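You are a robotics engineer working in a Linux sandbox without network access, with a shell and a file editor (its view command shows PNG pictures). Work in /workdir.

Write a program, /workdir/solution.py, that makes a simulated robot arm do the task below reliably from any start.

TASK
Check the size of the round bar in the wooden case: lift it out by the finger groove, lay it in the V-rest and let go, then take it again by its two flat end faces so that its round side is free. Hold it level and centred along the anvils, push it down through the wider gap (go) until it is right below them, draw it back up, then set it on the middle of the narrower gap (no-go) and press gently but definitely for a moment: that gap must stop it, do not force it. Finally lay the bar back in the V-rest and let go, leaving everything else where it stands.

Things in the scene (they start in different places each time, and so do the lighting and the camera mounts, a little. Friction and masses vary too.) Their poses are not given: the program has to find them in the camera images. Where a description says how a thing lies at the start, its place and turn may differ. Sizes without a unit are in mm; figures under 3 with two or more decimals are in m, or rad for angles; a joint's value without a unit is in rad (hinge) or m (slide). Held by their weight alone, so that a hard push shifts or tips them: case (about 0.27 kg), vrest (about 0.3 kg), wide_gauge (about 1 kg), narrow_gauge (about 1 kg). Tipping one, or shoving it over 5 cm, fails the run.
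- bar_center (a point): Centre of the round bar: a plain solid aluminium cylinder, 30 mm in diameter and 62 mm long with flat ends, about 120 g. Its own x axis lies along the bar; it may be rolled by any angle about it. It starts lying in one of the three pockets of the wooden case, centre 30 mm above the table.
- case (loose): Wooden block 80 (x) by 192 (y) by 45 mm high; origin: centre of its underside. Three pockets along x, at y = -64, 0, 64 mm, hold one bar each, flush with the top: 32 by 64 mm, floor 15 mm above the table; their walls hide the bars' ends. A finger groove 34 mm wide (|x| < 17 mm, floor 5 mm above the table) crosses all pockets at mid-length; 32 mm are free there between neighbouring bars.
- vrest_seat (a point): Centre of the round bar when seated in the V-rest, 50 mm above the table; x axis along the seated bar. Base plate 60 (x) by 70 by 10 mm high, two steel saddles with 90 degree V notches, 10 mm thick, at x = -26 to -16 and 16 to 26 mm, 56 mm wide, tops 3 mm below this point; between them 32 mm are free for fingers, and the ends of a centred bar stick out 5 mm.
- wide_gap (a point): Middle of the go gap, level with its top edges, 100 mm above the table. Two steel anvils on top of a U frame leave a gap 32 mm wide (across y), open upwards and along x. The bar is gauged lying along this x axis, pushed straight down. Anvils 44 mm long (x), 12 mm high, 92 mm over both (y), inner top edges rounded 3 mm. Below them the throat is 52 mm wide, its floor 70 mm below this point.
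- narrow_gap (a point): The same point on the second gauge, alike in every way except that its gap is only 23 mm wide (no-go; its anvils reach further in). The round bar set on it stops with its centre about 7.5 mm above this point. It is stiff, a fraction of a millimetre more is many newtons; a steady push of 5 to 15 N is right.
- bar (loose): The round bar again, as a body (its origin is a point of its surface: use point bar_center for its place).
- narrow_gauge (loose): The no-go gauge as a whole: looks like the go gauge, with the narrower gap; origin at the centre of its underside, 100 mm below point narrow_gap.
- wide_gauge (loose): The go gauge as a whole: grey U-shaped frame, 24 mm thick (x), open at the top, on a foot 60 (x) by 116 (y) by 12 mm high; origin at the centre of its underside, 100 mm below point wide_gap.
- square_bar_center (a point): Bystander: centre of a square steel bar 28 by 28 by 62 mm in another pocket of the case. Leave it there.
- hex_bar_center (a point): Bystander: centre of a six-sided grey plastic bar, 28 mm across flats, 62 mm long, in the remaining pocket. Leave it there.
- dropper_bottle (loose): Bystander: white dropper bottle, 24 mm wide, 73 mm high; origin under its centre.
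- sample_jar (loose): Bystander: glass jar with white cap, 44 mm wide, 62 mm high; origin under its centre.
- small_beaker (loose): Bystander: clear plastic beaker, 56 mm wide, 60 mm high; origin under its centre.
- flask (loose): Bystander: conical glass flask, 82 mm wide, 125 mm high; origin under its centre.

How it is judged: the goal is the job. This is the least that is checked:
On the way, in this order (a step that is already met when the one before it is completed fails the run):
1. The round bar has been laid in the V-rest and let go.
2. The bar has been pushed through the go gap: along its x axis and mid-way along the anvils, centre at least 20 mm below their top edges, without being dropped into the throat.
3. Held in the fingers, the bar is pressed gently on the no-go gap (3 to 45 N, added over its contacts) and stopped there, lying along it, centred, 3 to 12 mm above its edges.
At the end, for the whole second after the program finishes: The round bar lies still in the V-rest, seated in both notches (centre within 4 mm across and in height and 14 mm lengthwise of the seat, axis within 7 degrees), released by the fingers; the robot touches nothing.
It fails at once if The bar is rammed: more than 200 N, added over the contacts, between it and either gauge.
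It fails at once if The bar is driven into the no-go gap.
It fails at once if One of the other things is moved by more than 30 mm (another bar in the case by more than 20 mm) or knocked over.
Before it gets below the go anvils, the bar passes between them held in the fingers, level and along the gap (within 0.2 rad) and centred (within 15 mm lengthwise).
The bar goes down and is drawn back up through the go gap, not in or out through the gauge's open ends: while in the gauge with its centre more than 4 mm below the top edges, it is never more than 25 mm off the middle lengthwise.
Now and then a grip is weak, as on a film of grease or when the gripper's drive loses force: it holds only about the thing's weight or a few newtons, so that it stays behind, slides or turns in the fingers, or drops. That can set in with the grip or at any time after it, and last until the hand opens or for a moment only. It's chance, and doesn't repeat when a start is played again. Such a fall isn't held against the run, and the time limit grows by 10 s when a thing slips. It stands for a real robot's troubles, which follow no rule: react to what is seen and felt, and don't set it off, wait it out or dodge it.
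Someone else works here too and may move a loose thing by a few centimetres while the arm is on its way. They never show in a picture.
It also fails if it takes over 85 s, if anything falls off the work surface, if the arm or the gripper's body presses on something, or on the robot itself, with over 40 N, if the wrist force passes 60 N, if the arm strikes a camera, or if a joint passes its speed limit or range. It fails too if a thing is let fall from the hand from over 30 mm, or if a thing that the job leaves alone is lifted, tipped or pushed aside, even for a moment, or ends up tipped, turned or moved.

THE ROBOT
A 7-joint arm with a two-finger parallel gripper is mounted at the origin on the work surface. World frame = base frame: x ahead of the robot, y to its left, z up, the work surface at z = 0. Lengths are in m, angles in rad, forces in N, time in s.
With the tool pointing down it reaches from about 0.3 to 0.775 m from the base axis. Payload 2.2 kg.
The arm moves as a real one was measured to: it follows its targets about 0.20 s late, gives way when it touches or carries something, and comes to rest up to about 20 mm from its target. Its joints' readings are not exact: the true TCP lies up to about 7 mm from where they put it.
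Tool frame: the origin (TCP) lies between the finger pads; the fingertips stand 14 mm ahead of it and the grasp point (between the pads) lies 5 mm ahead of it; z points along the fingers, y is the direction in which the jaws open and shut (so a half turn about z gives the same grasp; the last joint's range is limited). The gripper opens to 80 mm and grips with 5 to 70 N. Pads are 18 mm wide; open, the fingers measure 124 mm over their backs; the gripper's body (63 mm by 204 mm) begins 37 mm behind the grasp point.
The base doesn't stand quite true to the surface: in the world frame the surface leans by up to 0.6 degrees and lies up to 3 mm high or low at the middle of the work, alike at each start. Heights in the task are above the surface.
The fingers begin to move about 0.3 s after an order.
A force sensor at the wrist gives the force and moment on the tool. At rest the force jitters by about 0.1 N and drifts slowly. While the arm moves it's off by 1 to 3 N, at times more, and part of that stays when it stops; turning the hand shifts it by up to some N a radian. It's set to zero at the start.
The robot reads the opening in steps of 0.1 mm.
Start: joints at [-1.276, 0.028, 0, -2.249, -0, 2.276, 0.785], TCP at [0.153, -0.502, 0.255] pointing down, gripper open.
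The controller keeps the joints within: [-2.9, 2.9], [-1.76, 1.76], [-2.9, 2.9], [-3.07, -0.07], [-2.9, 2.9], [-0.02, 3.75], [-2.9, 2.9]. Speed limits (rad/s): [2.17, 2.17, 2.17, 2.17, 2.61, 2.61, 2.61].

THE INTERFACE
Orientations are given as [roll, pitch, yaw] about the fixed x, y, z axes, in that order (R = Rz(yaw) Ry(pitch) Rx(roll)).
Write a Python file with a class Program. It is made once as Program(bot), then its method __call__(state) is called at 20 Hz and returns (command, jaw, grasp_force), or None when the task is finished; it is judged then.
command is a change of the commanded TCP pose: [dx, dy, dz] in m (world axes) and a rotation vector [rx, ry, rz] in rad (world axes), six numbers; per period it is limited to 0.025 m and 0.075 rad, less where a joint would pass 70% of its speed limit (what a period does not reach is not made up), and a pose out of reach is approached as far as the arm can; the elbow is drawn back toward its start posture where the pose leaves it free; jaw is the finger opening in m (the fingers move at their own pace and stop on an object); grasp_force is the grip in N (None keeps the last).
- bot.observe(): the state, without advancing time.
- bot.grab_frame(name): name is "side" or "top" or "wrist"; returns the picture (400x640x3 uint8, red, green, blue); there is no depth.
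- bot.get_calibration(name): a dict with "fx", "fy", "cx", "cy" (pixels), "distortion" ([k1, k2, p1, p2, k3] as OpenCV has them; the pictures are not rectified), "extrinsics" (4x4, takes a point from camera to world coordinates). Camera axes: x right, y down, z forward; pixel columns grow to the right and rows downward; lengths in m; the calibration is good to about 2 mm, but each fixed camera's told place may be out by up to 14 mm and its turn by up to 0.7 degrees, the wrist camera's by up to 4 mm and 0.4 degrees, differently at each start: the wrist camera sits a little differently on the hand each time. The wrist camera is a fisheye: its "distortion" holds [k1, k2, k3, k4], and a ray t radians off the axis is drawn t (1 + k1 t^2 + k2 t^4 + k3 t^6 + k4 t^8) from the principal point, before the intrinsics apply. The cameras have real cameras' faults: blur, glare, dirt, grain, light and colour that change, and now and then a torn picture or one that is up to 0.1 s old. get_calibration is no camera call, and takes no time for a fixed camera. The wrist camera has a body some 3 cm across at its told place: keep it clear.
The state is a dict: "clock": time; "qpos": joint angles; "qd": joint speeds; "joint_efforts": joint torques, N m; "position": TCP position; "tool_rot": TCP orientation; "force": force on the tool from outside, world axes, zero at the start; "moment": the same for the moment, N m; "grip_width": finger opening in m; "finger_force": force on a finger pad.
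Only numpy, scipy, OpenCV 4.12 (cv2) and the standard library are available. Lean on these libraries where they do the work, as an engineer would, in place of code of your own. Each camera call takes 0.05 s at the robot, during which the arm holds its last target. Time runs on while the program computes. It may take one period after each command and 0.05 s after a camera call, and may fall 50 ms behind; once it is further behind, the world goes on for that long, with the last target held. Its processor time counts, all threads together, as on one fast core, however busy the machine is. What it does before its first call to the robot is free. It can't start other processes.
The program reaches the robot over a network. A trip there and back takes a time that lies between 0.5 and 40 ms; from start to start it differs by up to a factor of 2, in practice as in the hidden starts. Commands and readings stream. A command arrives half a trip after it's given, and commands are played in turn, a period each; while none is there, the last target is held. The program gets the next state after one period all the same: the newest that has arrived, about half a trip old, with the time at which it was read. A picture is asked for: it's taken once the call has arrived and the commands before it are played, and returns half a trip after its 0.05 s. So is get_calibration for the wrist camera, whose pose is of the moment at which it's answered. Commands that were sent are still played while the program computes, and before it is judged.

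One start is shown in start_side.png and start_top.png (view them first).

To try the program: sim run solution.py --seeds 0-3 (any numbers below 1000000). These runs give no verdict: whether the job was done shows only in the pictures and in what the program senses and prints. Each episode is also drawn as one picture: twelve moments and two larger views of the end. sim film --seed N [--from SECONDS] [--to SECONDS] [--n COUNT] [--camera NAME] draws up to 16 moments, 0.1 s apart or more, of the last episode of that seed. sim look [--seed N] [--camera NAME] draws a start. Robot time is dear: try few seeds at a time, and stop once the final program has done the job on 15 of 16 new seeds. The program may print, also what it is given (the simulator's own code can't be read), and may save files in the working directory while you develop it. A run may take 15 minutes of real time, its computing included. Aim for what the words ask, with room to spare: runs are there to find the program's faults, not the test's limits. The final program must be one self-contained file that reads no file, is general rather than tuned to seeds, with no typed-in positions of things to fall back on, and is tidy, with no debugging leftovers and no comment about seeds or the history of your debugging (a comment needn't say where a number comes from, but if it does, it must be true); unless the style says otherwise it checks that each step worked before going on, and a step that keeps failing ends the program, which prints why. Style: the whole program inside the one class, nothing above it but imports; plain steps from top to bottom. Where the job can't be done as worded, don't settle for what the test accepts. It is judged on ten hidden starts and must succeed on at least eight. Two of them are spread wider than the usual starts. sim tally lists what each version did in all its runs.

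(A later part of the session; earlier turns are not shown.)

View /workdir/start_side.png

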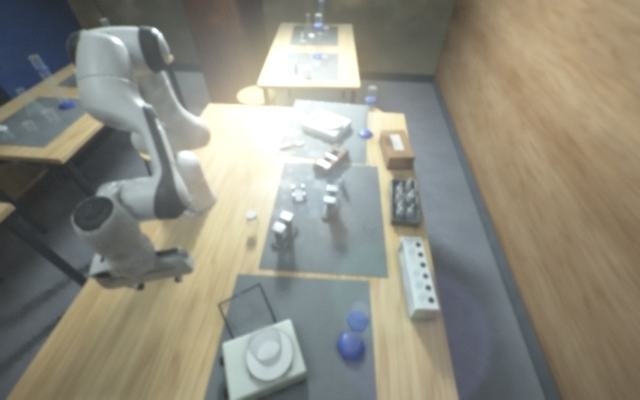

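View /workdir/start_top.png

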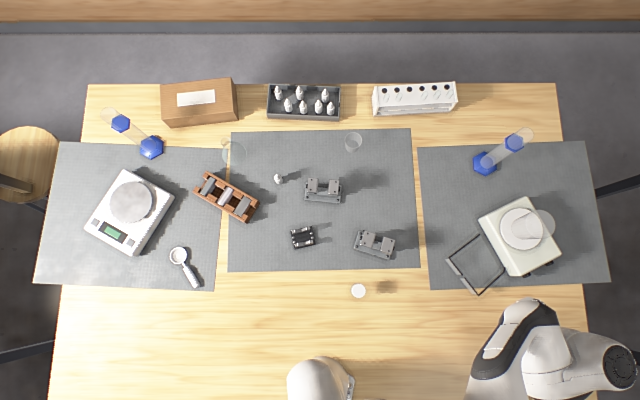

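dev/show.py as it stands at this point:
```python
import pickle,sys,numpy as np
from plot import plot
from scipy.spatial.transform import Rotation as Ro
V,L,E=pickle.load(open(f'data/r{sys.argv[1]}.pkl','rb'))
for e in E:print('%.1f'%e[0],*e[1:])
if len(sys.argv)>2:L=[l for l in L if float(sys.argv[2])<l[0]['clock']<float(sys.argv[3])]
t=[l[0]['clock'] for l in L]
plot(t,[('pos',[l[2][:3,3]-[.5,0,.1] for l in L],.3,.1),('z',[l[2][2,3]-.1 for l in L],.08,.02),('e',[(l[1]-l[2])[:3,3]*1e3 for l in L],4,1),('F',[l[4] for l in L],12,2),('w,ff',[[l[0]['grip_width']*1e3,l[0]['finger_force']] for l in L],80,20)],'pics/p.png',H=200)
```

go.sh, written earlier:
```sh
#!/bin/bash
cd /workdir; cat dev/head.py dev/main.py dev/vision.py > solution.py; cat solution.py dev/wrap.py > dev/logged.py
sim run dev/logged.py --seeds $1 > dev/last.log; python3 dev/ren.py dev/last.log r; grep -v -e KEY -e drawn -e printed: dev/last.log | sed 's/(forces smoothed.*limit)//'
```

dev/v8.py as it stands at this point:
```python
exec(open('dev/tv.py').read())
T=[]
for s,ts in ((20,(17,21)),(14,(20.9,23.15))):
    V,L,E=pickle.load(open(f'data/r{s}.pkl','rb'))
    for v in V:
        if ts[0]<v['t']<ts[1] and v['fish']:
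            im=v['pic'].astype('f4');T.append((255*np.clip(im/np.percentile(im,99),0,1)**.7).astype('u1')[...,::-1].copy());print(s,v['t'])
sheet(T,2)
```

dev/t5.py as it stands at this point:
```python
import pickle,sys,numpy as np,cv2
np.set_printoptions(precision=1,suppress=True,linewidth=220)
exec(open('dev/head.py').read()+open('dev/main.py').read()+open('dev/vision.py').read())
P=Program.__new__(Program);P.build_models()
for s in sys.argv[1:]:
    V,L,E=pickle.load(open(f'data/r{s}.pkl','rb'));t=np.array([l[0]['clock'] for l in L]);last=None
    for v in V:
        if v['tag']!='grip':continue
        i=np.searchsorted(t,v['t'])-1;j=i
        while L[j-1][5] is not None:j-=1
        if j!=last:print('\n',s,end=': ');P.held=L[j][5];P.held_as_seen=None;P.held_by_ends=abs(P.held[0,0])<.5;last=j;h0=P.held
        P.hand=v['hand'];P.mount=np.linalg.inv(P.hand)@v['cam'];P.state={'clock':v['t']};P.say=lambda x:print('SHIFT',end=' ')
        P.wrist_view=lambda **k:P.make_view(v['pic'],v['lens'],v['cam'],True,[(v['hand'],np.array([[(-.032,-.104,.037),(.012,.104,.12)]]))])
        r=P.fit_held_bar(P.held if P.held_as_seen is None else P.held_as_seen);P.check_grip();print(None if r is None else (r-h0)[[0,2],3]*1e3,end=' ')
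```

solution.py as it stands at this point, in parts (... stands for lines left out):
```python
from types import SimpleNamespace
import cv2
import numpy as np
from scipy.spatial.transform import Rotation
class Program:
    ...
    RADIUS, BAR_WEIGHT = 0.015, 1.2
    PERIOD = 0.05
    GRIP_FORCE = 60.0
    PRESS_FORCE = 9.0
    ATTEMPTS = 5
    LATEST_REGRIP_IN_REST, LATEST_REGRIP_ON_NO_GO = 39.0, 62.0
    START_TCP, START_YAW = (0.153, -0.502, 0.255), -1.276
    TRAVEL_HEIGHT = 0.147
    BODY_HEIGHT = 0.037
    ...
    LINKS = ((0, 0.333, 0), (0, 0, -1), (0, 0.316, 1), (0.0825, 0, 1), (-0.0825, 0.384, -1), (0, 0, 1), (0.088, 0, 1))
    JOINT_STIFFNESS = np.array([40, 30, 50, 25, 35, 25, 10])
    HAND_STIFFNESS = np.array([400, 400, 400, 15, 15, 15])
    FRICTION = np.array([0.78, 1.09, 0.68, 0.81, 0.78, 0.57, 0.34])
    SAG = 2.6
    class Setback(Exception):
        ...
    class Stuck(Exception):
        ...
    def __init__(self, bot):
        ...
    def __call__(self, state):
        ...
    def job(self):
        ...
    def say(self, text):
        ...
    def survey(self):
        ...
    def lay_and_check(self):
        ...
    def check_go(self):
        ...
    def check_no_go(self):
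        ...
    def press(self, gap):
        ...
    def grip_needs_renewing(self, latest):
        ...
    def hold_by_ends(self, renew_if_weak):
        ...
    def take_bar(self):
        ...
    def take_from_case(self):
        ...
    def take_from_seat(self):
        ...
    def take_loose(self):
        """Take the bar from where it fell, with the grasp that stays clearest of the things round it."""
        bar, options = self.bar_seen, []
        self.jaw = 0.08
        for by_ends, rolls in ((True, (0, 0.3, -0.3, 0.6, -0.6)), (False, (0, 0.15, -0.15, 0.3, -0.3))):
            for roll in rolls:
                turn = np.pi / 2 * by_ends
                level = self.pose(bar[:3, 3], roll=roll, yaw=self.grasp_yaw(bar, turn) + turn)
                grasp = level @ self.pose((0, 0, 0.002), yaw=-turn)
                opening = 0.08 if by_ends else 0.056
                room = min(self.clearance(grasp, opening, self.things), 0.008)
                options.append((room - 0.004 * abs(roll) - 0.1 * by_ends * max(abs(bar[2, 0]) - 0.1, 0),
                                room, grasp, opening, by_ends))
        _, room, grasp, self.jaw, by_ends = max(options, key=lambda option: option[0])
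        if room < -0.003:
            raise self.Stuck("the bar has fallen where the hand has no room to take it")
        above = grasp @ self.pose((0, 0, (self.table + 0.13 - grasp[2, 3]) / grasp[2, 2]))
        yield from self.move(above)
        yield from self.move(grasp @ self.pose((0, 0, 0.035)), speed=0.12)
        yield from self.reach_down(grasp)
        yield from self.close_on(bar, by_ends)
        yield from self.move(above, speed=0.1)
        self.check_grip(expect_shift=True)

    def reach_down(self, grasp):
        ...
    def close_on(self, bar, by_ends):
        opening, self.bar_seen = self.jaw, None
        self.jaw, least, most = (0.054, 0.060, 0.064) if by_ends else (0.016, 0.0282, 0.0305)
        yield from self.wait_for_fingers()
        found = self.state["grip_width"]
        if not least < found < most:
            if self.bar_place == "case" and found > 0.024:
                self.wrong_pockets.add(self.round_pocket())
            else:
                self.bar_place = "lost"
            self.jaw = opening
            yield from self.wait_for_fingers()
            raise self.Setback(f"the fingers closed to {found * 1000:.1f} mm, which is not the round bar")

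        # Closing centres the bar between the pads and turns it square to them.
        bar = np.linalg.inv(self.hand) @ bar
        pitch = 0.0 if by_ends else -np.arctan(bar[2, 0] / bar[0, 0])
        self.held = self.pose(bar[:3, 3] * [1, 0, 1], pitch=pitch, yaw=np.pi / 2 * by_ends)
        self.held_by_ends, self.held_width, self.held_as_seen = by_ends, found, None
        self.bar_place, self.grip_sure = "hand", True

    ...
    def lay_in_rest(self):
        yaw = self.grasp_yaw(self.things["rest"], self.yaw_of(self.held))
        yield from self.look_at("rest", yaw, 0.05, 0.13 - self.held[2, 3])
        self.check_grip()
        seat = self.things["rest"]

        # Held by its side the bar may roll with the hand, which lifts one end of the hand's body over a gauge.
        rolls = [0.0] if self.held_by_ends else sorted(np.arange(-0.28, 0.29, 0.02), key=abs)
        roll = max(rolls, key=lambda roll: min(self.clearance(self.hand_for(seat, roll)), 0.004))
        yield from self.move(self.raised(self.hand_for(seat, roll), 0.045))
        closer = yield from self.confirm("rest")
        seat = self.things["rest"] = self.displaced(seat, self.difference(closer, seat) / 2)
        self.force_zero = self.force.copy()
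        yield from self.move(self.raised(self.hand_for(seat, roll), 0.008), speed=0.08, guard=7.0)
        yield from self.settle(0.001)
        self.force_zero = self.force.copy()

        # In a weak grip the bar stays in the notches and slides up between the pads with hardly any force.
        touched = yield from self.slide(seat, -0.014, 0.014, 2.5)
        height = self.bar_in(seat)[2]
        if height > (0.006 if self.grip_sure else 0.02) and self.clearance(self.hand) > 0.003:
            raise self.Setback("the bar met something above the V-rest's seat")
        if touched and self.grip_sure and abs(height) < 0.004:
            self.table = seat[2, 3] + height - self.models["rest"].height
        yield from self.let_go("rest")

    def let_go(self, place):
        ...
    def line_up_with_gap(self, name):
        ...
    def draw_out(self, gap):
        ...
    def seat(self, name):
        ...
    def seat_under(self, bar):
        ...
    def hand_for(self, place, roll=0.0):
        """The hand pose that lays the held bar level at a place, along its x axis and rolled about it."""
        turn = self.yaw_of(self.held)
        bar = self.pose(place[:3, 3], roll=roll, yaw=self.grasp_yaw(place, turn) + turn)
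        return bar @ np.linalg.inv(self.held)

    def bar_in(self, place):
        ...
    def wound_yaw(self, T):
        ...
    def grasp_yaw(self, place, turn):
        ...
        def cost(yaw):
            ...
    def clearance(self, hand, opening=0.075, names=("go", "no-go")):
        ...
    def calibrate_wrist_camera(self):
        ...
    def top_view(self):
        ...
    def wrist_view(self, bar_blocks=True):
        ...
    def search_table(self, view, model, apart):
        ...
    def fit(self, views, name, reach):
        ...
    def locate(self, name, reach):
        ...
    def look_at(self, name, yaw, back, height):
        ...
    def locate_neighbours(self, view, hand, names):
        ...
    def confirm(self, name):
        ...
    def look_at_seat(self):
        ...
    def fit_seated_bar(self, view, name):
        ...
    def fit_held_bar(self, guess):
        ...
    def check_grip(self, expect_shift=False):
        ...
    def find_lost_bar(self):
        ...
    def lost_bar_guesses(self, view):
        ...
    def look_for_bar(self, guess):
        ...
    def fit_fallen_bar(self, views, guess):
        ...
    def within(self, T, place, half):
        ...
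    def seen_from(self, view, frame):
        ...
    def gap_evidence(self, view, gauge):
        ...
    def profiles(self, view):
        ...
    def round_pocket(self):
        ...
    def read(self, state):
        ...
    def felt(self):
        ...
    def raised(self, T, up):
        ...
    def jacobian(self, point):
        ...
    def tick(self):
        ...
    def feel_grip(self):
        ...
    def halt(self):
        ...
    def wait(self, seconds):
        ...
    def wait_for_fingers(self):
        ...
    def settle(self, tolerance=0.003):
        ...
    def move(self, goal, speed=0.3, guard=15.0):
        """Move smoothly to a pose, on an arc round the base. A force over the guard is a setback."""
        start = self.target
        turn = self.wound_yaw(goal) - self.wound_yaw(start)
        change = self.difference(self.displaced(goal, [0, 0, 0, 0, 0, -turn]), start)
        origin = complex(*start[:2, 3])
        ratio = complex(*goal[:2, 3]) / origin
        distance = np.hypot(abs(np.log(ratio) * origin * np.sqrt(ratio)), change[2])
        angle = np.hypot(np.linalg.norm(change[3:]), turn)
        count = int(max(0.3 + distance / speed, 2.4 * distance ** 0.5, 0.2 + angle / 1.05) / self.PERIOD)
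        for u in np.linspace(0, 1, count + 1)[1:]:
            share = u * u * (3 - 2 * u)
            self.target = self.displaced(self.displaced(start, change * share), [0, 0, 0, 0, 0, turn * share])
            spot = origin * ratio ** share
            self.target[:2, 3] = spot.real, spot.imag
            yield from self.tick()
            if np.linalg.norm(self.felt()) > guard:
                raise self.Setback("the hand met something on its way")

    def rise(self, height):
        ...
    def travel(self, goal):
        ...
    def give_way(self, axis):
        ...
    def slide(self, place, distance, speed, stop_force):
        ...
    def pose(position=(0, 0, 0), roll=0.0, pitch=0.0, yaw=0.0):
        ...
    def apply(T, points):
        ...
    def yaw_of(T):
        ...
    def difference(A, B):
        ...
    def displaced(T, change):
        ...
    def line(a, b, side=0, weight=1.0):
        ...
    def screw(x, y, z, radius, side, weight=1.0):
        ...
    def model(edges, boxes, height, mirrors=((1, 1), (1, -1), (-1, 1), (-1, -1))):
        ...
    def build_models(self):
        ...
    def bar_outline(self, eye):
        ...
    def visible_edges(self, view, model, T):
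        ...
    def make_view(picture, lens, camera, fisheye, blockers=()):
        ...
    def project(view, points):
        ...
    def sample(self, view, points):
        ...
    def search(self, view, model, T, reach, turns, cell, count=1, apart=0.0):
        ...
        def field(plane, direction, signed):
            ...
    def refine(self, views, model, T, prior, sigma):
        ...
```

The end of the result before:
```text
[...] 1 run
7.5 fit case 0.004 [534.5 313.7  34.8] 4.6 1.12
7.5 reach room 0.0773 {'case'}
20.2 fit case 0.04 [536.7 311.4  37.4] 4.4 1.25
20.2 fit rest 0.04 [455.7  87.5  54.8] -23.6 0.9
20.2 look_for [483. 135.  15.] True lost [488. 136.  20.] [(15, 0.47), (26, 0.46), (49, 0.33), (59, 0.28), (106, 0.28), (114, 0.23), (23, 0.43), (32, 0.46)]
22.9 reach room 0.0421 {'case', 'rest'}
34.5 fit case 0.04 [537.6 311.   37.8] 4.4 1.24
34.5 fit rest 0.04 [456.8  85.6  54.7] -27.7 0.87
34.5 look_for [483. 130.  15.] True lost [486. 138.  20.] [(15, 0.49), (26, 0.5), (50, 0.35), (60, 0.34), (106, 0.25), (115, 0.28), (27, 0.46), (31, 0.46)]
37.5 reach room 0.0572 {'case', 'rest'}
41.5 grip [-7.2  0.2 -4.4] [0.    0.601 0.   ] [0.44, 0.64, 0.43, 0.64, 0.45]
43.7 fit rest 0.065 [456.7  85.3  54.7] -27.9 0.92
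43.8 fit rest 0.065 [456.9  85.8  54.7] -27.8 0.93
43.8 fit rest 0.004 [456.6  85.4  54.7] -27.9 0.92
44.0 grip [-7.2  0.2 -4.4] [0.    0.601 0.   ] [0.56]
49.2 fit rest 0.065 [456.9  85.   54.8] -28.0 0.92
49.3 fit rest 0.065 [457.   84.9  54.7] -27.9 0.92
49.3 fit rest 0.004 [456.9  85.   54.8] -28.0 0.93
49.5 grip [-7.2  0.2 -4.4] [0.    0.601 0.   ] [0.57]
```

```bash
cd /workdir && cat > dev/t9.py <<'E'
exec(open('dev/tv.py').read())
V,L,E=pickle.load(open('data/r20.pkl','rb'))
for l in L:
    st=l[0]
    if (23.5<st['clock']<26 or 43<st['clock']<47) and round(st['clock']*20)%4==0: print(round(st['clock'],1),np.array(st['qpos']),P.difference(l[1],l[2])*1e3,round(st['grip_width']*1e3,1),round(st['finger_force']))
E
python3 dev/t9.py; sed -i 's/((20,(17,21)),(14,(20.9,23.15)))/((20,(33,44.1)),)/' dev/v8.py; python3 dev/v8.py
```

View /workdir/pics/p.png

```text
23.6 [ 0.17  0.46  0.08 -2.34 -0.12  2.8   0.01] [-0.29  0.18 -1.84  0.67  0.36 -3.  ] 56.0 0
23.8 [ 0.17  0.49  0.08 -2.34 -0.12  2.82  0.01] [-0.05 -0.57 -0.38 -1.82 -1.97 -2.96] 56.0 0
24.0 [ 0.18  0.5   0.07 -2.33 -0.12  2.83  0.01] [ 0.13  0.46  1.49  1.73 -1.1  -3.48] 56.0 0
24.2 [ 0.18  0.5   0.07 -2.33 -0.11  2.83  0.01] [-0.19  0.43  1.    0.32 -0.58  0.54] 56.0 0
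24.4 [ 0.18  0.5   0.07 -2.33 -0.11  2.83  0.01] [-0.63  0.2   0.2  -1.29  0.48  4.29] 51.3 0
24.6 [ 0.19  0.5   0.07 -2.33 -0.11  2.83  0.01] [-0.19 -1.39  0.2   1.07  1.15 -2.3 ] 32.2 42
24.8 [ 0.19  0.5   0.07 -2.33 -0.1   2.83  0.  ] [-0.2  -1.5   0.18 -0.88  0.5  -1.61] 31.8 53
25.0 [ 0.19  0.5   0.07 -2.33 -0.09  2.83 -0.  ] [-0.25 -1.37  0.17 -2.67 -0.13 -1.35] 31.8 53
25.2 [ 0.21  0.49  0.05 -2.33 -0.09  2.83 -0.  ] [-0.61 -0.19  0.11  4.65  2.05 -3.6 ] 36.6 0
25.4 [ 0.21  0.49  0.05 -2.33 -0.08  2.83 -0.01] [-0.64 -0.09  0.13  1.87  1.04 -0.65] 54.1 0
25.6 [ 0.21  0.49  0.05 -2.33 -0.08  2.83 -0.02] [-0.67  0.05  0.14 -0.17  0.28 -0.1 ] 56.0 0
25.8 [ 0.21  0.49  0.05 -2.33 -0.08  2.83 -0.02] [-0.02  0.1  -0.03 -0.17 -0.05  0.92] 56.0 0
43.2 [ 0.38  0.02 -0.12 -2.62 -0.01  2.63  1.41] [ -1.4   -0.3    0.36   1.17  -2.89 -26.64] 29.4 59
43.4 [ 0.38  0.   -0.12 -2.64 -0.    2.64  1.5 ] [  0.23  -0.74  -0.23   2.09  -1.96 -26.19] 29.4 59
43.6 [ 0.37 -0.   -0.11 -2.65 -0.    2.65  1.52] [ 1.04  0.78 -0.67  0.85  0.36 -5.44] 29.4 59
44.2 [ 0.36  0.   -0.11 -2.65 -0.01  2.66  1.54] [-0.67  0.84  0.02  3.14  7.19  3.15] 29.4 59
44.4 [ 0.34  0.02 -0.11 -2.67 -0.23  2.76  1.71] [-3.03  3.89 -2.54 17.75  8.84 -1.8 ] 29.4 59
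44.6 [ 0.34  0.05 -0.15 -2.67 -0.59  2.85  2.01] [  7.82   0.67  -7.1  -22.81 -89.3   -0.12] 29.4 59
44.8 [ 0.35  0.08 -0.2  -2.66 -0.95  2.89  2.33] [  20.04   -2.74  -12.42  -76.   -185.84    4.18] 29.4 59
45.0 [ 0.36  0.1  -0.22 -2.63 -1.11  2.9   2.49] [  19.52   -5.32  -11.93  -89.65 -198.39   11.76] 29.4 59
45.2 [ 0.36  0.11 -0.22 -2.62 -1.14  2.9   2.51] [  16.58   -5.97  -10.55  -86.41 -191.77   10.98] 29.4 59
45.4 [ 0.36  0.12 -0.22 -2.61 -1.15  2.9   2.53] [  15.62   -6.22  -10.11  -83.29 -188.29    8.1 ] 29.4 59
45.6 [ 0.36  0.12 -0.22 -2.61 -1.17  2.9   2.54] [  15.1    -6.39   -9.54  -80.28 -185.51    5.23] 29.4 59
45.8 [ 0.36  0.13 -0.22 -2.61 -1.18  2.9   2.55] [  14.52   -6.35   -8.86  -77.4  -182.88    3.13] 29.4 59
46.0 [ 0.36  0.13 -0.22 -2.6  -1.2   2.9   2.56] [0. 0. 0. 0. 0. 0.] 29.4 59
46.2 [ 0.36  0.13 -0.22 -2.6  -1.21  2.9   2.57] [-1.24  1.43 -0.04  3.06  3.12  0.04] 29.4 59
46.4 [ 0.35  0.12 -0.22 -2.6  -1.19  2.89  2.55] [-4.54  2.55  4.05  4.73  9.98  6.69] 29.4 59
46.6 [ 0.34  0.09 -0.2  -2.6  -1.13  2.87  2.49] [-9.7   0.65  3.71  2.48 18.2   6.93] 29.4 59
46.8 [ 0.33  0.06 -0.17 -2.63 -0.88  2.87  2.28] [-11.28  -0.43   0.95  -2.25  24.14  15.31] 29.4 59
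47.0 [ 0.33  0.05 -0.14 -2.65 -0.53  2.83  1.98] [-19.98   7.05   1.41  57.47 104.09  22.94] 29.4 59
20 33.4667
20 34.4833
20 41.3917
20 41.4583
20 43.7167
20 43.825
20 43.9833
```

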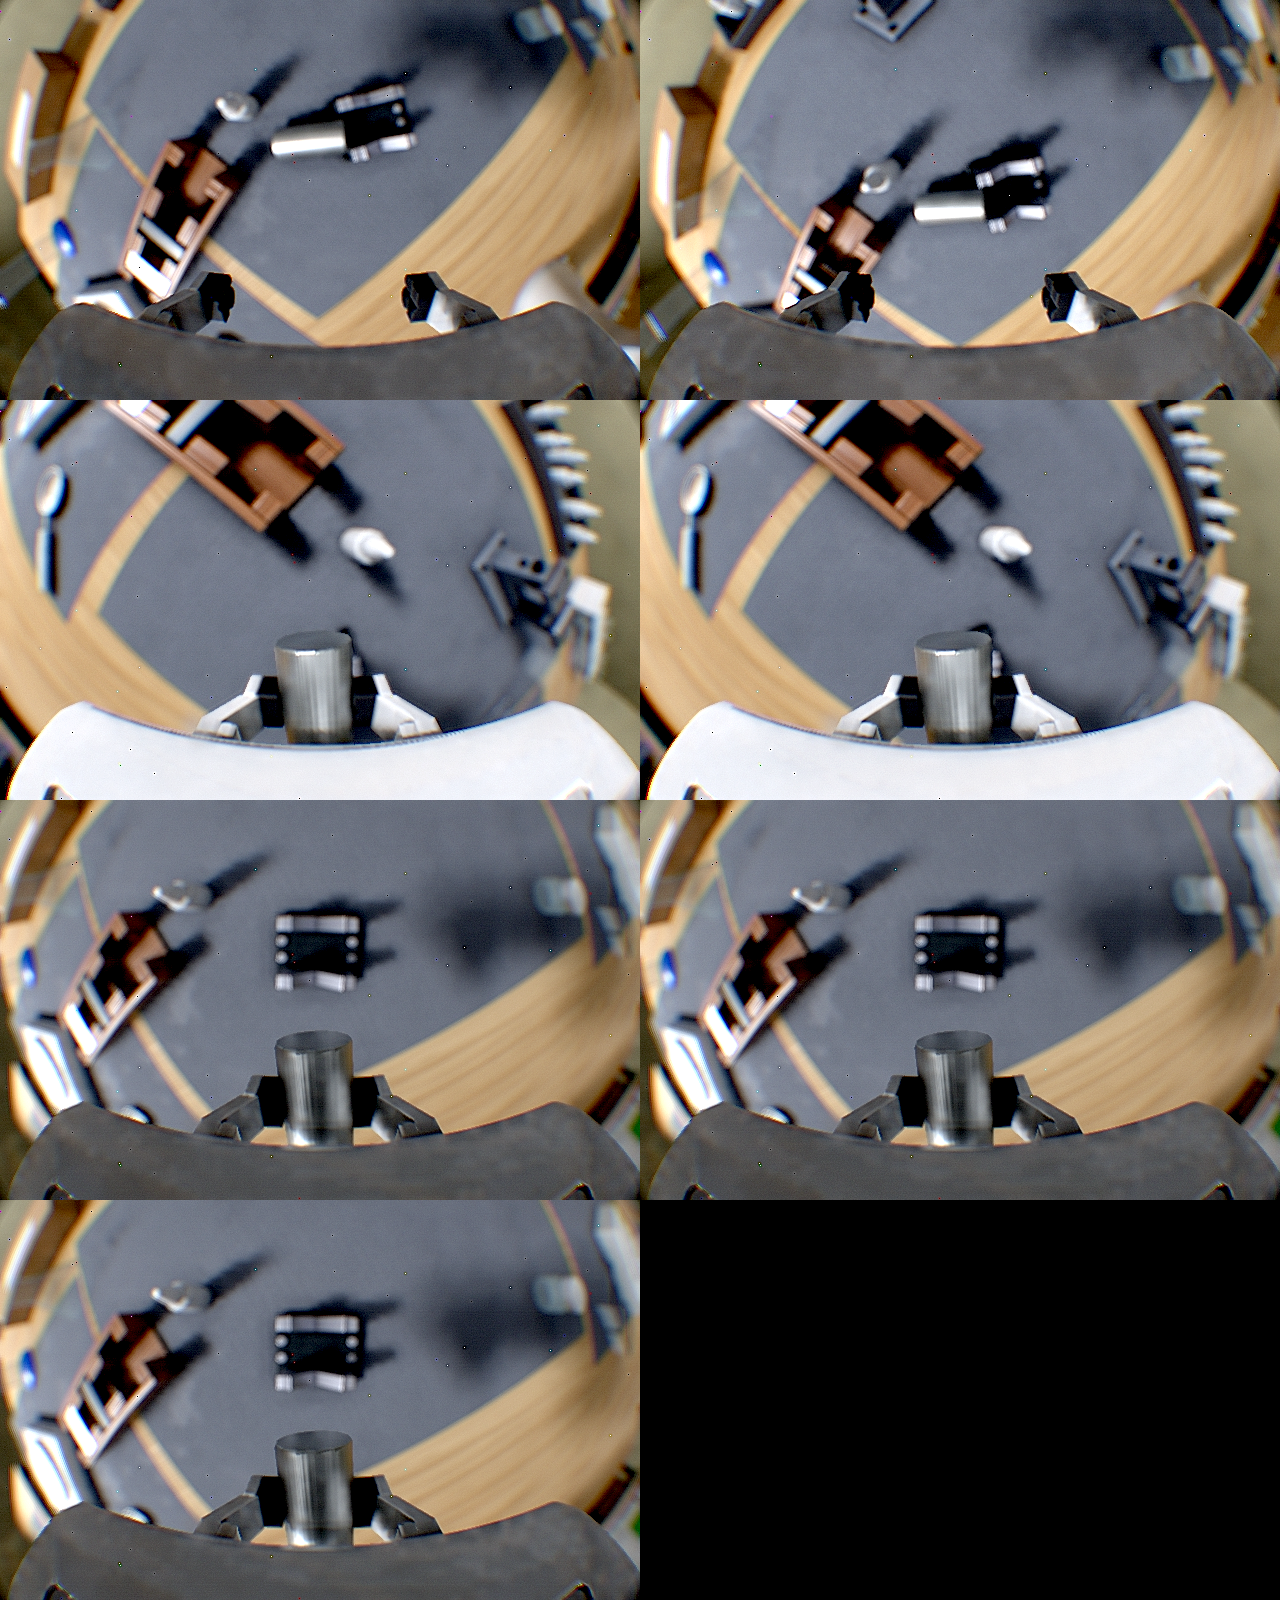

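```bash
cd /workdir && python3 - <<'E'
m=open('dev/main.py').read()
def R(s,a,b):
    assert s.count(a)==1,(s.count(a),a);return s.replace(a,b)
m=R(m,'''        """The hand pose that lays the held bar level at a place, along its x axis and rolled about it."""
        turn = self.yaw_of(self.held)
        bar = self.pose(place[:3, 3], roll=roll, yaw=self.grasp_yaw(place, turn) + turn)
        return bar @ np.linalg.inv(self.held)
''','''        """The hand pose that lays the held bar at a place, along its x axis and rolled about it.

        A bar that has swung in the fingers is levelled only as far as the wrist can tilt with ease.
        """
        turn, swing = self.yaw_of(self.held), -np.arcsin(self.held[2, 0])
        slant = swing - np.clip(swing, -0.25, 0.25)
        bar = self.pose(place[:3, 3] + [0, 0, 0.028 * abs(slant)], roll, slant, self.grasp_yaw(place, turn) + turn)
        return bar @ np.linalg.inv(self.held)
''')
m=R(m,'        height = self.bar_in(seat)[2]\n','        height = (self.hand - self.hand_for(seat, roll))[2, 3]\n')
m=R(m,'angle = np.hypot(np.linalg.norm(change[3:]), turn)','angle = np.hypot(3 * np.linalg.norm(change[3:]), turn)')
m=R(m,'''        found = self.state["grip_width"]
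        if not least < found < most:''','''        found = self.state["grip_width"]
        skew = 0.003 if self.bar_place == "lost" else 0.0
        if not least < found < most + skew:''')
m=R(m,'by_ends, found, None\n        self.bar_place, self.grip_sure = "hand", True','by_ends, min(found, most), None\n        self.bar_place, self.grip_sure = "hand", found < most')
m=R(m,'''        yield from self.move(above, speed=0.1)
''','''        yield from self.move(above, speed=0.1)
        self.grip_sure = self.grip_sure and by_ends
''')
open('dev/main.py','w').write(m)
E
dev/go.sh 20 dev/drop.py; python3 dev/show.py 20 | sed -n 8,40p
```

```text
seed 20: ran (70.08 s, 2.48 s of it while the program computed)
  peaks : {'wrist_N': 7.65, 'joint_speed': 0.69}; upsets: ['vrest was moved 26 mm at 3.4 s']
      0.0 s  done: look over the table
    INDUCED DROP 12.0083 [0.513 0.19  0.149]
     12.4 s  the grip has weakened to 0 N
     12.7 s  setback: the bar slipped from the fingers
     29.6 s  the bar has shifted by 7 mm in the fingers
     38.1 s  done: lay the bar in the V-rest
     51.7 s  done: pass the go gap
     59.3 s  done: press on the no-go gap
     68.7 s  done: lay the bar back in the V-rest
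1 run
7.5 fit case 0.004 [534.3 313.9  34.6] 4.5 1.12
7.5 reach room 0.0773 {'case'}
20.2 fit case 0.04 [536.7 311.5  37.4] 4.5 1.25
20.2 fit rest 0.04 [455.7  87.7  54.6] -23.4 0.91
20.2 look_for [480. 138.  15.] True lost [487. 139.  31.] [(15, 0.44), (26, 0.56), (49, 0.37), (59, 0.33), (106, 0.3), (114, 0.32), (19, 0.44), (29, 0.47)]
22.8 reach room 0.0514 {'case', 'rest'}
26.2 grip [-1.5 -0.  -2. ] [0.    0.004 0.   ] [0.34, 0.43, 0.37, 0.45, 0.43]
29.4 fit rest 0.065 [456.6  87.1  54.6] -25.2 0.9
29.4 fit rest 0.065 [456.8  87.3  54.6] -25.3 0.9
29.4 fit rest 0.004 [456.6  87.1  54.6] -25.1 0.9
29.6 grip [-6.7  0.9 -7.2] [0.    0.612 0.   ] [0.39, 0.57, 0.5, 0.61, 0.59]
31.4 fit rest 0.045 [455.1  91.9  54.6] -24.1 0.72
34.2 slide to False [-0.3  1.5  5.1] Fmax [0.8 0.6 1.5]
37.9 fit rest 0.065 [456.3  85.1  54.5] -21.3 1.07
38.0 fit rest 0.065 [456.   85.1  54.5] -22.1 1.11
38.0 fit rest 0.004 [456.   85.1  54.4] -21.5 1.1
38.1 seated rest [ 5.8 -0.5 -0. ] 0.86
39.2 fit rest 0.045 [456.   85.9  54.6] -21.5 1.18
39.2 reach room 0.0516 {'case', 'rest'}
42.0 grip [-1.1  0.  -3. ] [0.    0.    1.566] [0.67]
45.1 fit go 0.065 [ 594.8 -274.   104.9] 4.2 1.29
45.1 fit go 0.065 [ 594.6 -274.1  104.6] 4.3 1.32
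45.1 fit go 0.004 [ 594.7 -274.1  104.8] 4.2 1.32
45.1 gap True 0.463
45.3 grip [-1.1  0.  -3. ] [0.    0.    1.566] [0.81]
46.7 fit go 0.045 [ 594.4 -272.7  104.8] 4.2 1.19
49.4 slide to False [ -1.    0.4 -30.7] Fmax [0.6 1.  0.5]
51.6 slide to False [ 1.1 -0.  22.7] Fmax [0.9 1.  1. ]
51.7 grip [-1.1  0.  -3. ] [0.    0.    1.566] [0.79]
54.0 fit no-go 0.065 [6.729e+02 6.000e-01 1.044e+02] 4.0 1.33
54.1 fit no-go 0.065 [673.1   0.9 104.4] 3.9 1.37
54.1 fit no-go 0.004 [673.    0.7 104.4] 3.9 1.37
54.1 gap True -0.468
```

```bash
cd /workdir && cat dev/head.py dev/main.py dev/vision.py > solution.py; awk 'length>120{print NR": "length}' solution.py; python3 -m pyflakes solution.py 2>&1 | head; md5sum solution.py; sim run solution.py --seeds 100-103
```

```text
cf202963db4fc589a6edd3bd776018ad  solution.py
seed 100: ran (62.0 s, 1.68 s of it while the program computed)
  peaks (forces smoothed over 0.04 s; joint_speed as a share of its limit): {'wrist_N': 7.67, 'joint_speed': 0.57}
  printed:
      0.0 s  done: look over the table
     22.2 s  done: lay the bar in the V-rest
     25.6 s  the grip has weakened to 45 N
     26.3 s  setback: the bar slipped from the fingers
     41.4 s  done: pass the go gap
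     51.3 s  done: press on the no-go gap
     60.7 s  done: lay the bar back in the V-rest
seed 101: ran (74.53 s, 2.13 s of it while the program computed)
  peaks (forces smoothed over 0.04 s; joint_speed as a share of its limit): {'wrist_N': 7.68, 'joint_speed': 0.53}
  printed:
      0.0 s  done: look over the table
     22.0 s  done: lay the bar in the V-rest
     26.4 s  the grip has weakened to 33 N
     31.6 s  setback: the grip is too weak to enter the go gap
     31.6 s  laying the bar in the V-rest to take it afresh
     44.2 s  the grip has weakened to 34 N
     54.6 s  done: pass the go gap
     63.6 s  the bar has shifted by 3 mm in the fingers
     63.6 s  done: press on the no-go gap
     73.2 s  done: lay the bar back in the V-rest
seed 102: ran (58.94 s, 2.08 s of it while the program computed)
  peaks (forces smoothed over 0.04 s; joint_speed as a share of its limit): {'wrist_N': 7.84, 'joint_speed': 0.56}; upsets: ['vrest was moved 26 mm at 3.9 s']
  printed:
      0.0 s  done: look over the table
     22.3 s  done: lay the bar in the V-rest
     36.8 s  done: pass the go gap
     47.3 s  done: press on the no-go gap
     57.6 s  done: lay the bar back in the V-rest
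seed 103: ran (55.67 s, 1.92 s of it while the program computed)
  peaks (forces smoothed over 0.04 s; joint_speed as a share of its limit): {'wrist_N': 8.11, 'joint_speed': 0.54}; upsets: ['vrest was moved 18 mm at 2.8 s']
  printed:
      0.0 s  done: look over the table
     22.0 s  done: lay the bar in the V-rest
     36.2 s  done: pass the go gap
     45.3 s  done: press on the no-go gap
     54.4 s  done: lay the bar back in the V-rest
seed 100 drawn, picture: /workdir/pics/film_71_100.png
seed 101 drawn, picture: /workdir/pics/film_71_101.png
seed 102 drawn, picture: /workdir/pics/film_71_102.png
seed 103 drawn, picture: /workdir/pics/film_71_103.png
4 run
```

View /workdir/pics/film_71_101.png

```bash
cd /workdir && sim film --seed 101 --from 49 --to 64 --n 16 --camera side; sim tally | tail -2
```

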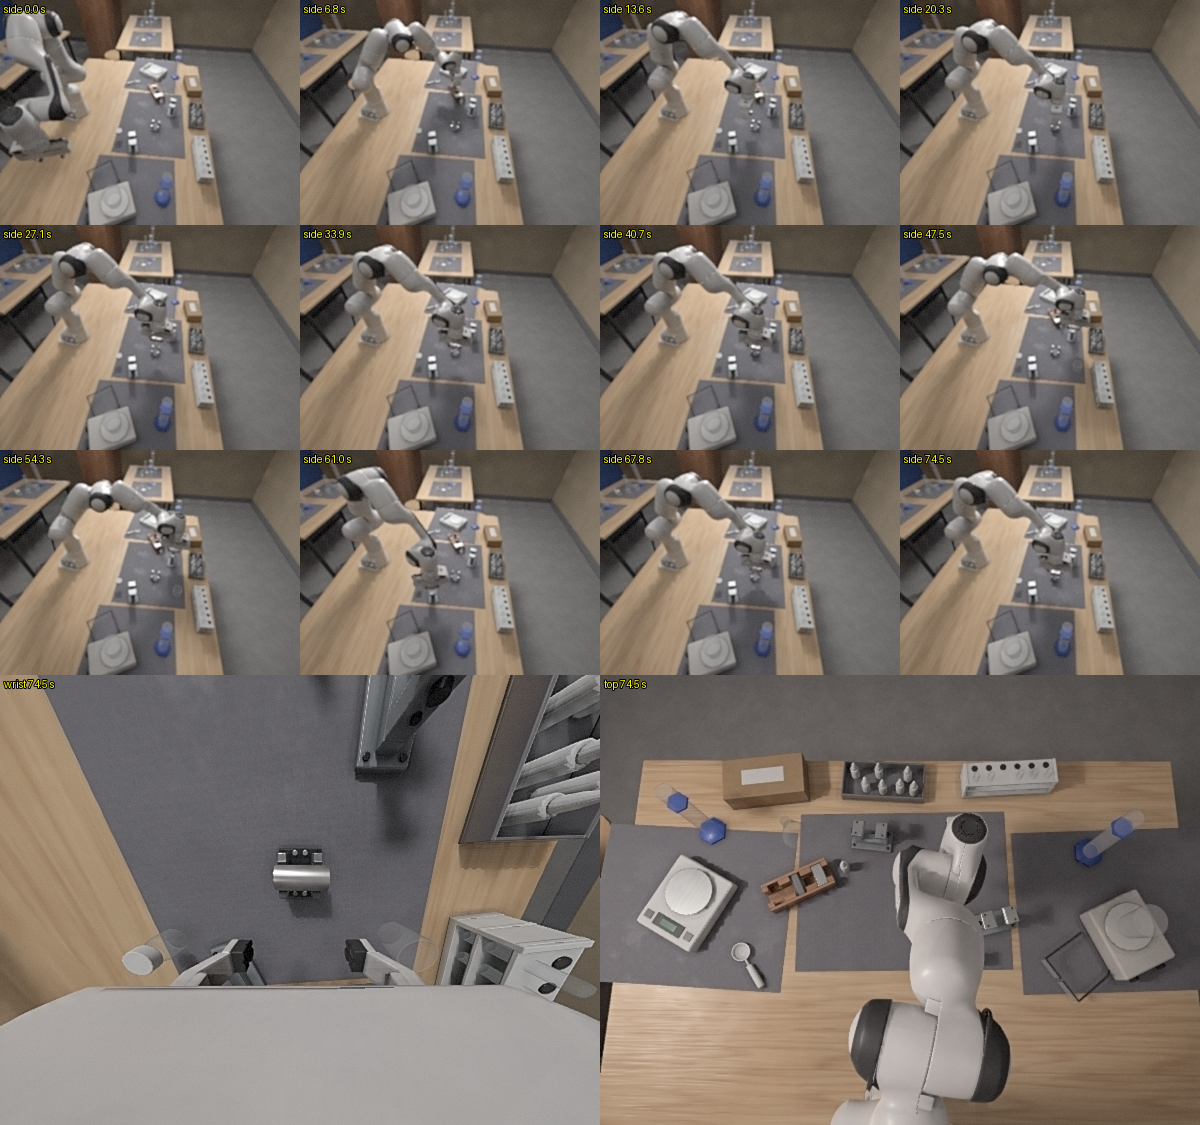

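```text
picture: /workdir/pics/part_3_101.png
version 14, dev/logged.py: 1 runs, on seeds 20; peak wrist force 8 N, highest fall 60 mm, largest shift of a thing to be left alone 0 mm
version 15, solution.py as it stands: 4 runs, on seeds 100-103; peak wrist force 8 N, highest fall 0 mm, largest shift of a thing to be left alone 0 mm
```

```bash
cd /workdir && sim run solution.py --seeds 104-109 | sed 's/(forces smoothed.*limit)//' | grep -v printed:; sim tally | tail -1
```

```text
seed 104: ran (54.38 s, 1.88 s of it while the program computed)
  peaks : {'wrist_N': 8.01, 'joint_speed': 0.61}
      0.0 s  done: look over the table
     10.7 s  the grip has weakened to 45 N
     21.3 s  done: lay the bar in the V-rest
     36.1 s  done: pass the go gap
     43.5 s  done: press on the no-go gap
     53.1 s  done: lay the bar back in the V-rest
seed 105: ran (39.53 s, 1.68 s of it while the program computed)
  peaks : {'wrist_N': 11.32, 'joint_speed': 0.37}; upsets: ['vrest was moved 29 mm at 3.5 s']
      0.0 s  done: look over the table
     22.2 s  done: lay the bar in the V-rest
     23.8 s  setback: the hand met something on its way
     27.2 s  setback: the hand met something on its way
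     30.8 s  setback: the hand met something on its way
     34.3 s  setback: the hand met something on its way
     38.2 s  setback: the hand met something on its way
     38.2 s  stopping: could not pass the go gap in 5 attempts
seed 106: ran (76.53 s, 2.09 s of it while the program computed)
  peaks : {'wrist_N': 7.89, 'joint_speed': 0.55}
      0.0 s  done: look over the table
     20.8 s  done: lay the bar in the V-rest
     24.3 s  the grip has weakened to 25 N
     25.0 s  setback: the bar slipped from the fingers
     32.4 s  the grip has weakened to 45 N
     35.3 s  setback: the grip is too weak to enter the go gap
     35.3 s  laying the bar in the V-rest to take it afresh
     57.2 s  done: pass the go gap
     66.0 s  done: press on the no-go gap
     75.2 s  done: lay the bar back in the V-rest
seed 107: ran (52.48 s, 1.69 s of it while the program computed)
  peaks : {'wrist_N': 7.98, 'joint_speed': 0.69}
      0.0 s  done: look over the table
     21.2 s  done: lay the bar in the V-rest
     34.1 s  done: pass the go gap
     42.1 s  done: press on the no-go gap
     51.2 s  done: lay the bar back in the V-rest
seed 108: ran (53.67 s, 1.55 s of it while the program computed)
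  peaks : {'wrist_N': 9.67, 'joint_speed': 0.56}; upsets: ['vrest was moved 27 mm at 2.8 s']
      0.0 s  done: look over the table
     20.9 s  done: lay the bar in the V-rest
     34.6 s  done: pass the go gap
     43.2 s  done: press on the no-go gap
     52.4 s  done: lay the bar back in the V-rest
seed 109: ran (54.14 s, 1.68 s of it while the program computed)
  peaks : {'wrist_N': 7.33, 'joint_speed': 0.54}
      0.0 s  done: look over the table
     20.9 s  done: lay the bar in the V-rest
     34.7 s  done: pass the go gap
     43.3 s  done: press on the no-go gap
     52.8 s  done: lay the bar back in the V-rest
seed 104 drawn, picture: /workdir/pics/film_77_104.png
seed 105 drawn, picture: /workdir/pics/film_77_105.png
seed 106 drawn, picture: /workdir/pics/film_77_106.png
seed 107 drawn, picture: /workdir/pics/film_77_107.png
seed 108 drawn, picture: /workdir/pics/film_77_108.png
seed 109 drawn, picture: /workdir/pics/film_77_109.png
6 run
version 15, solution.py as it stands: 10 runs, on seeds 100-109; peak wrist force 11 N, highest fall 0 mm, largest shift of a thing to be left alone 0 mm
```

```bash
cd /workdir && sim film --seed 105 --from 21.5 --to 24.5 --n 6 --camera wrist
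```

View /workdir/pics/film_77_105.png

```text
picture: /workdir/pics/part_4_105.png
```

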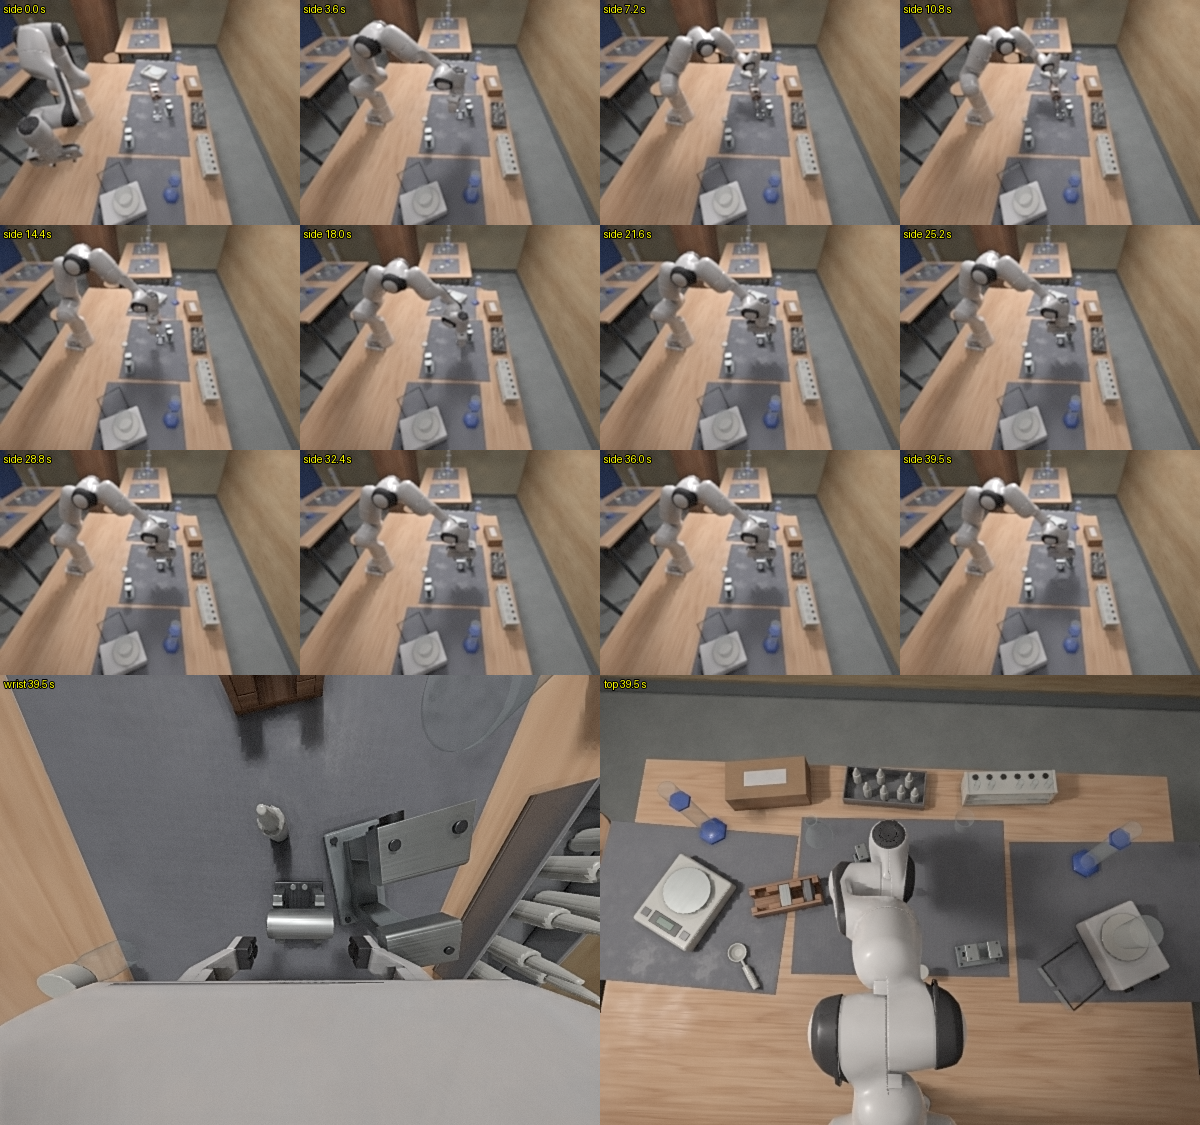

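```bash
cd /workdir && dev/go.sh 105; python3 dev/show.py 105 | sed -n 8,60p; cat > dev/t10.py <<'E'
exec(open('dev/tv.py').read())
V,L,E=pickle.load(open('data/r105.pkl','rb'))
th=V[-1]['things'];print({k:(T[:3,3]*1e3,round(np.degrees(P.yaw_of(T)),1)) for k,T in th.items()})
for n in ('go','no-go'):print(n,np.linalg.inv(th['rest'])@th[n])
for l in L:
    st=l[0]
    if 22.8<st['clock']<24.5: print(round(st['clock'],2),(np.linalg.inv(th['rest'])@l[2])[:3,3]*1e3,l[4],np.array(st['moment']),round(st['grip_width']*1e3,1))
E
python3 dev/t10.py
```

View /workdir/pics/part_4_105.png

```text
seed 105: ran (39.11 s, 1.66 s of it while the program computed)
  peaks : {'wrist_N': 11.69, 'joint_speed': 0.37}; upsets: ['vrest was moved 29 mm at 3.4 s']
      0.0 s  done: look over the table
      9.5 s  the grip has weakened to 41 N
     22.4 s  done: lay the bar in the V-rest
     24.0 s  setback: the hand met something on its way
     27.4 s  setback: the hand met something on its way
     30.8 s  setback: the hand met something on its way
     34.1 s  setback: the hand met something on its way
     37.8 s  setback: the hand met something on its way
     37.8 s  stopping: could not pass the go gap in 5 attempts
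1 run
7.3 fit case 0.004 [531.7 318.4  35.9] 13.7 1.01
7.3 reach room 0.1237 {'case'}
13.7 fit rest 0.065 [588.9  31.3  55.8] 3.7 0.85
13.8 fit rest 0.065 [589.1  30.4  55.8] 3.7 0.94
13.8 fit rest 0.004 [588.9  31.1  55.7] 3.6 0.89
13.8 fit go 0.04 [651.9  74.7 106.7] 13.4 1.25
14.0 grip [-0.1 -0.  -1.4] [ 0. -0.  0.] [0.68]
15.6 fit rest 0.045 [589.   28.7  55.9] 3.6 0.9
18.0 slide to True [ 0.6  0.7 -1.5] Fmax [0.7 0.5 2.5]
22.1 fit rest 0.065 [589.5  30.4  55.8] 3.8 0.89
22.2 fit rest 0.065 [589.9  30.2  55.9] 4.6 0.93
22.2 fit rest 0.004 [589.9  30.4  55.8] 4.4 0.84
22.2 fit go 0.04 [651.8  74.4 104.9] 13.6 1.2
22.4 seated rest [ 1.4  0.4 -0. ] 0.77
23.6 fit rest 0.045 [589.4  31.9  55.9] 4.2 0.98
23.6 reach room -0.015 {'case', 'go', 'rest'}
25.5 fit rest 0.065 [589.9  30.4  55.8] 4.0 0.92
25.6 fit rest 0.065 [589.7  30.7  55.8] 4.2 0.95
25.6 fit rest 0.004 [589.7  30.7  55.7] 4.2 0.85
25.6 fit go 0.04 [652.4  74.5 105. ] 14.1 1.21
25.7 seated rest [ 1.3  0.1 -0.1] 0.8
26.9 fit rest 0.045 [589.7  31.4  55.9] 3.1 0.98
26.9 reach room -0.0151 {'case', 'go', 'rest'}
29.0 fit rest 0.065 [589.8  30.2  55.8] 4.4 0.96
29.0 fit rest 0.065 [589.8  30.4  55.9] 4.6 0.99
29.0 fit rest 0.004 [589.9  30.5  55.8] 4.9 0.85
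29.0 fit go 0.04 [652.9  74.2 105.3] 14.6 1.15
29.2 seated rest [ 1.   0.  -0.1] 0.8
30.4 fit rest 0.045 [589.5  32.   55.9] 4.9 0.97
30.4 reach room -0.0149 {'case', 'go', 'rest'}
32.5 fit rest 0.065 [589.7  30.9  55.9] 4.6 0.94
32.5 fit rest 0.065 [589.8  29.8  55.9] 4.1 0.97
32.5 fit rest 0.004 [589.7  29.6  55.9] 4.0 0.85
32.5 fit go 0.04 [653.3  74.  104.9] 15.2 1.19
32.7 seated rest [ 1.1  0.6 -0.1] 0.78
33.6 fit rest 0.045 [589.6  31.2  55.8] 4.3 0.97
33.6 reach room -0.014 {'case', 'go', 'rest'}
35.8 fit rest 0.065 [589.7  30.   55.8] 4.3 1.0
35.9 fit rest 0.065 [589.7  30.2  55.9] 4.1 0.98
35.9 fit rest 0.004 [589.8  30.2  55.8] 4.3 0.85
35.9 fit go 0.04 [653.5  74.2 105.4] 16.1 1.18
36.1 seated rest [ 0.8  0.2 -0.1] 0.84
37.2 fit rest 0.045 [589.6  32.   55.9] 4.8 1.01
37.2 reach room -0.0129 {'case', 'go', 'rest'}
{'case': (array([531.73, 318.4 ,  35.93]), np.float64(13.7)), 'rest': (array([589.81,  30.22,  55.84]), np.float64(4.3)), 'go': (array([653.54,  74.18, 105.39]), np.float64(16.1)), 'no-go': (array([ 399.67, -197.5 ,   99.99]), np.float64(9.7))}
go [[ 0.98 -0.2   0.    0.07]
 [ 0.2   0.98  0.    0.04]
 [ 0.    0.    1.    0.05]
 [ 0.    0.    0.    1.  ]]
no-go [[ 1.   -0.09 -0.   -0.21]
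 [ 0.09  1.   -0.   -0.21]
 [ 0.    0.    1.    0.04]
 [ 0.    0.    0.    1.  ]]
22.81 [  0.03 -22.6   69.51] [-0.03 -0.65  2.17] [ 0.   -0.01  0.  ] 74.9
22.86 [  0.19 -15.52  67.36] [-0.4  -0.14  2.02] [ 0.03  0.02 -0.  ] 74.9
22.91 [ 0.31 -8.63 65.2 ] [-0.49  0.43  1.77] [ 0.09  0.02 -0.  ] 74.9
22.96 [ 0.42 -2.84 63.32] [-0.3   0.44  1.01] [ 0.11  0.01 -0.01] 74.9
23.01 [ 0.28  1.4  61.78] [-0.28  0.42  1.37] [ 0.13 -0.01 -0.01] 74.9
23.06 [ 0.03  3.87 60.71] [-0.07  0.39  1.28] [0.11 0.03 0.  ] 74.9
23.11 [-0.06  4.68 60.13] [0.12 0.34 0.99] [ 0.08  0.03 -0.01] 74.9
23.16 [ 0.01  4.28 59.93] [ 0.4  -0.06  1.05] [ 0.06  0.02 -0.03] 74.9
23.21 [ 0.22  3.25 60.04] [ 0.65 -0.24  1.04] [ 0.01  0.02 -0.01] 74.9
23.26 [ 0.46  2.02 60.19] [ 0.32 -0.44  0.99] [-0.01  0.01  0.  ] 74.9
23.31 [ 0.71  0.85 60.36] [ 0.13 -0.87  1.3 ] [ 0.01 -0.01 -0.  ] 74.9
23.36 [ 0.94 -0.07 60.49] [ 0.19 -1.    1.42] [ 0.01  0.   -0.02] 74.9
23.41 [ 1.07 -0.74 60.54] [ 0.27 -0.97  1.42] [-0.01 -0.   -0.02] 74.9
23.46 [ 1.13 -1.18 60.5 ] [ 0.05 -1.03  1.56] [-0. -0.  0.] 74.9
23.51 [ 1.08 -1.14 60.34] [0. 0. 0.] [ 0.   -0.   -0.01] 74.9
23.62 [ 1.05 -0.84 60.27] [-0.16  0.17 -0.05] [ 0.02 -0.    0.02] 74.9
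23.68 [ 1.05 -0.56 60.25] [-0.25  0.15 -0.04] [ 0.02 -0.01  0.  ] 74.9
23.73 [ 1.09 -0.28 60.22] [-0.26  0.16 -0.11] [0.03 0.01 0.  ] 74.9
23.77 [ 1.28 -0.14 60.23] [-0.27  0.17 -0.07] [ 0.04 -0.    0.01] 74.9
23.82 [ 1.5  -0.11 60.19] [-0.21  0.12  0.04] [0.03 0.01 0.01] 74.9
23.88 [ 1.71 -0.2  59.89] [-0.1   0.18  0.07] [ 0.02 -0.01  0.01] 74.9
23.93 [ 1.85 -0.27 59.11] [-0.1   0.14  0.2 ] [0.01 0.01 0.  ] 74.9
23.98 [ 1.95 -0.3  57.86] [0.1  0.32 0.13] [ 0.    0.01 -0.01] 74.9
24.02 [ 2.18 -0.25 56.42] [-3.64 -0.13  6.88] [-0.15  0.85 -0.01] 74.9
24.07 [ 2.66 -0.32 56.48] [-4.01 -0.15  7.62] [-0.04  0.61 -0.  ] 74.9
24.12 [ 2.81 -0.4  56.42] [-3.49 -0.09  7.51] [ 0.03  0.39 -0.  ] 74.9
24.18 [ 2.92 -0.42 56.72] [-1.74  0.11  3.79] [ 0.02  0.03 -0.02] 74.9
24.23 [ 2.97 -0.46 56.95] [-0.58  0.23  1.83] [ 0.02  0.01 -0.02] 74.9
24.27 [ 2.92 -0.56 57.49] [0.01 0.3  0.72] [ 0.02  0.02 -0.02] 74.9
24.32 [ 2.74 -0.72 58.59] [ 0.33  0.15 -0.26] [ 0.    0.03 -0.01] 74.9
24.38 [ 2.62 -0.84 60.48] [ 0.47 -0.22 -0.46] [ 0.03  0.03 -0.01] 74.9
24.43 [ 2.55 -0.96 63.05] [ 0.21 -0.14 -0.93] [ 0.02  0.04 -0.02] 74.9
24.48 [ 2.57 -1.04 66.12] [ 0.25 -0.11 -0.53] [ 0.02  0.03 -0.03] 74.9
```

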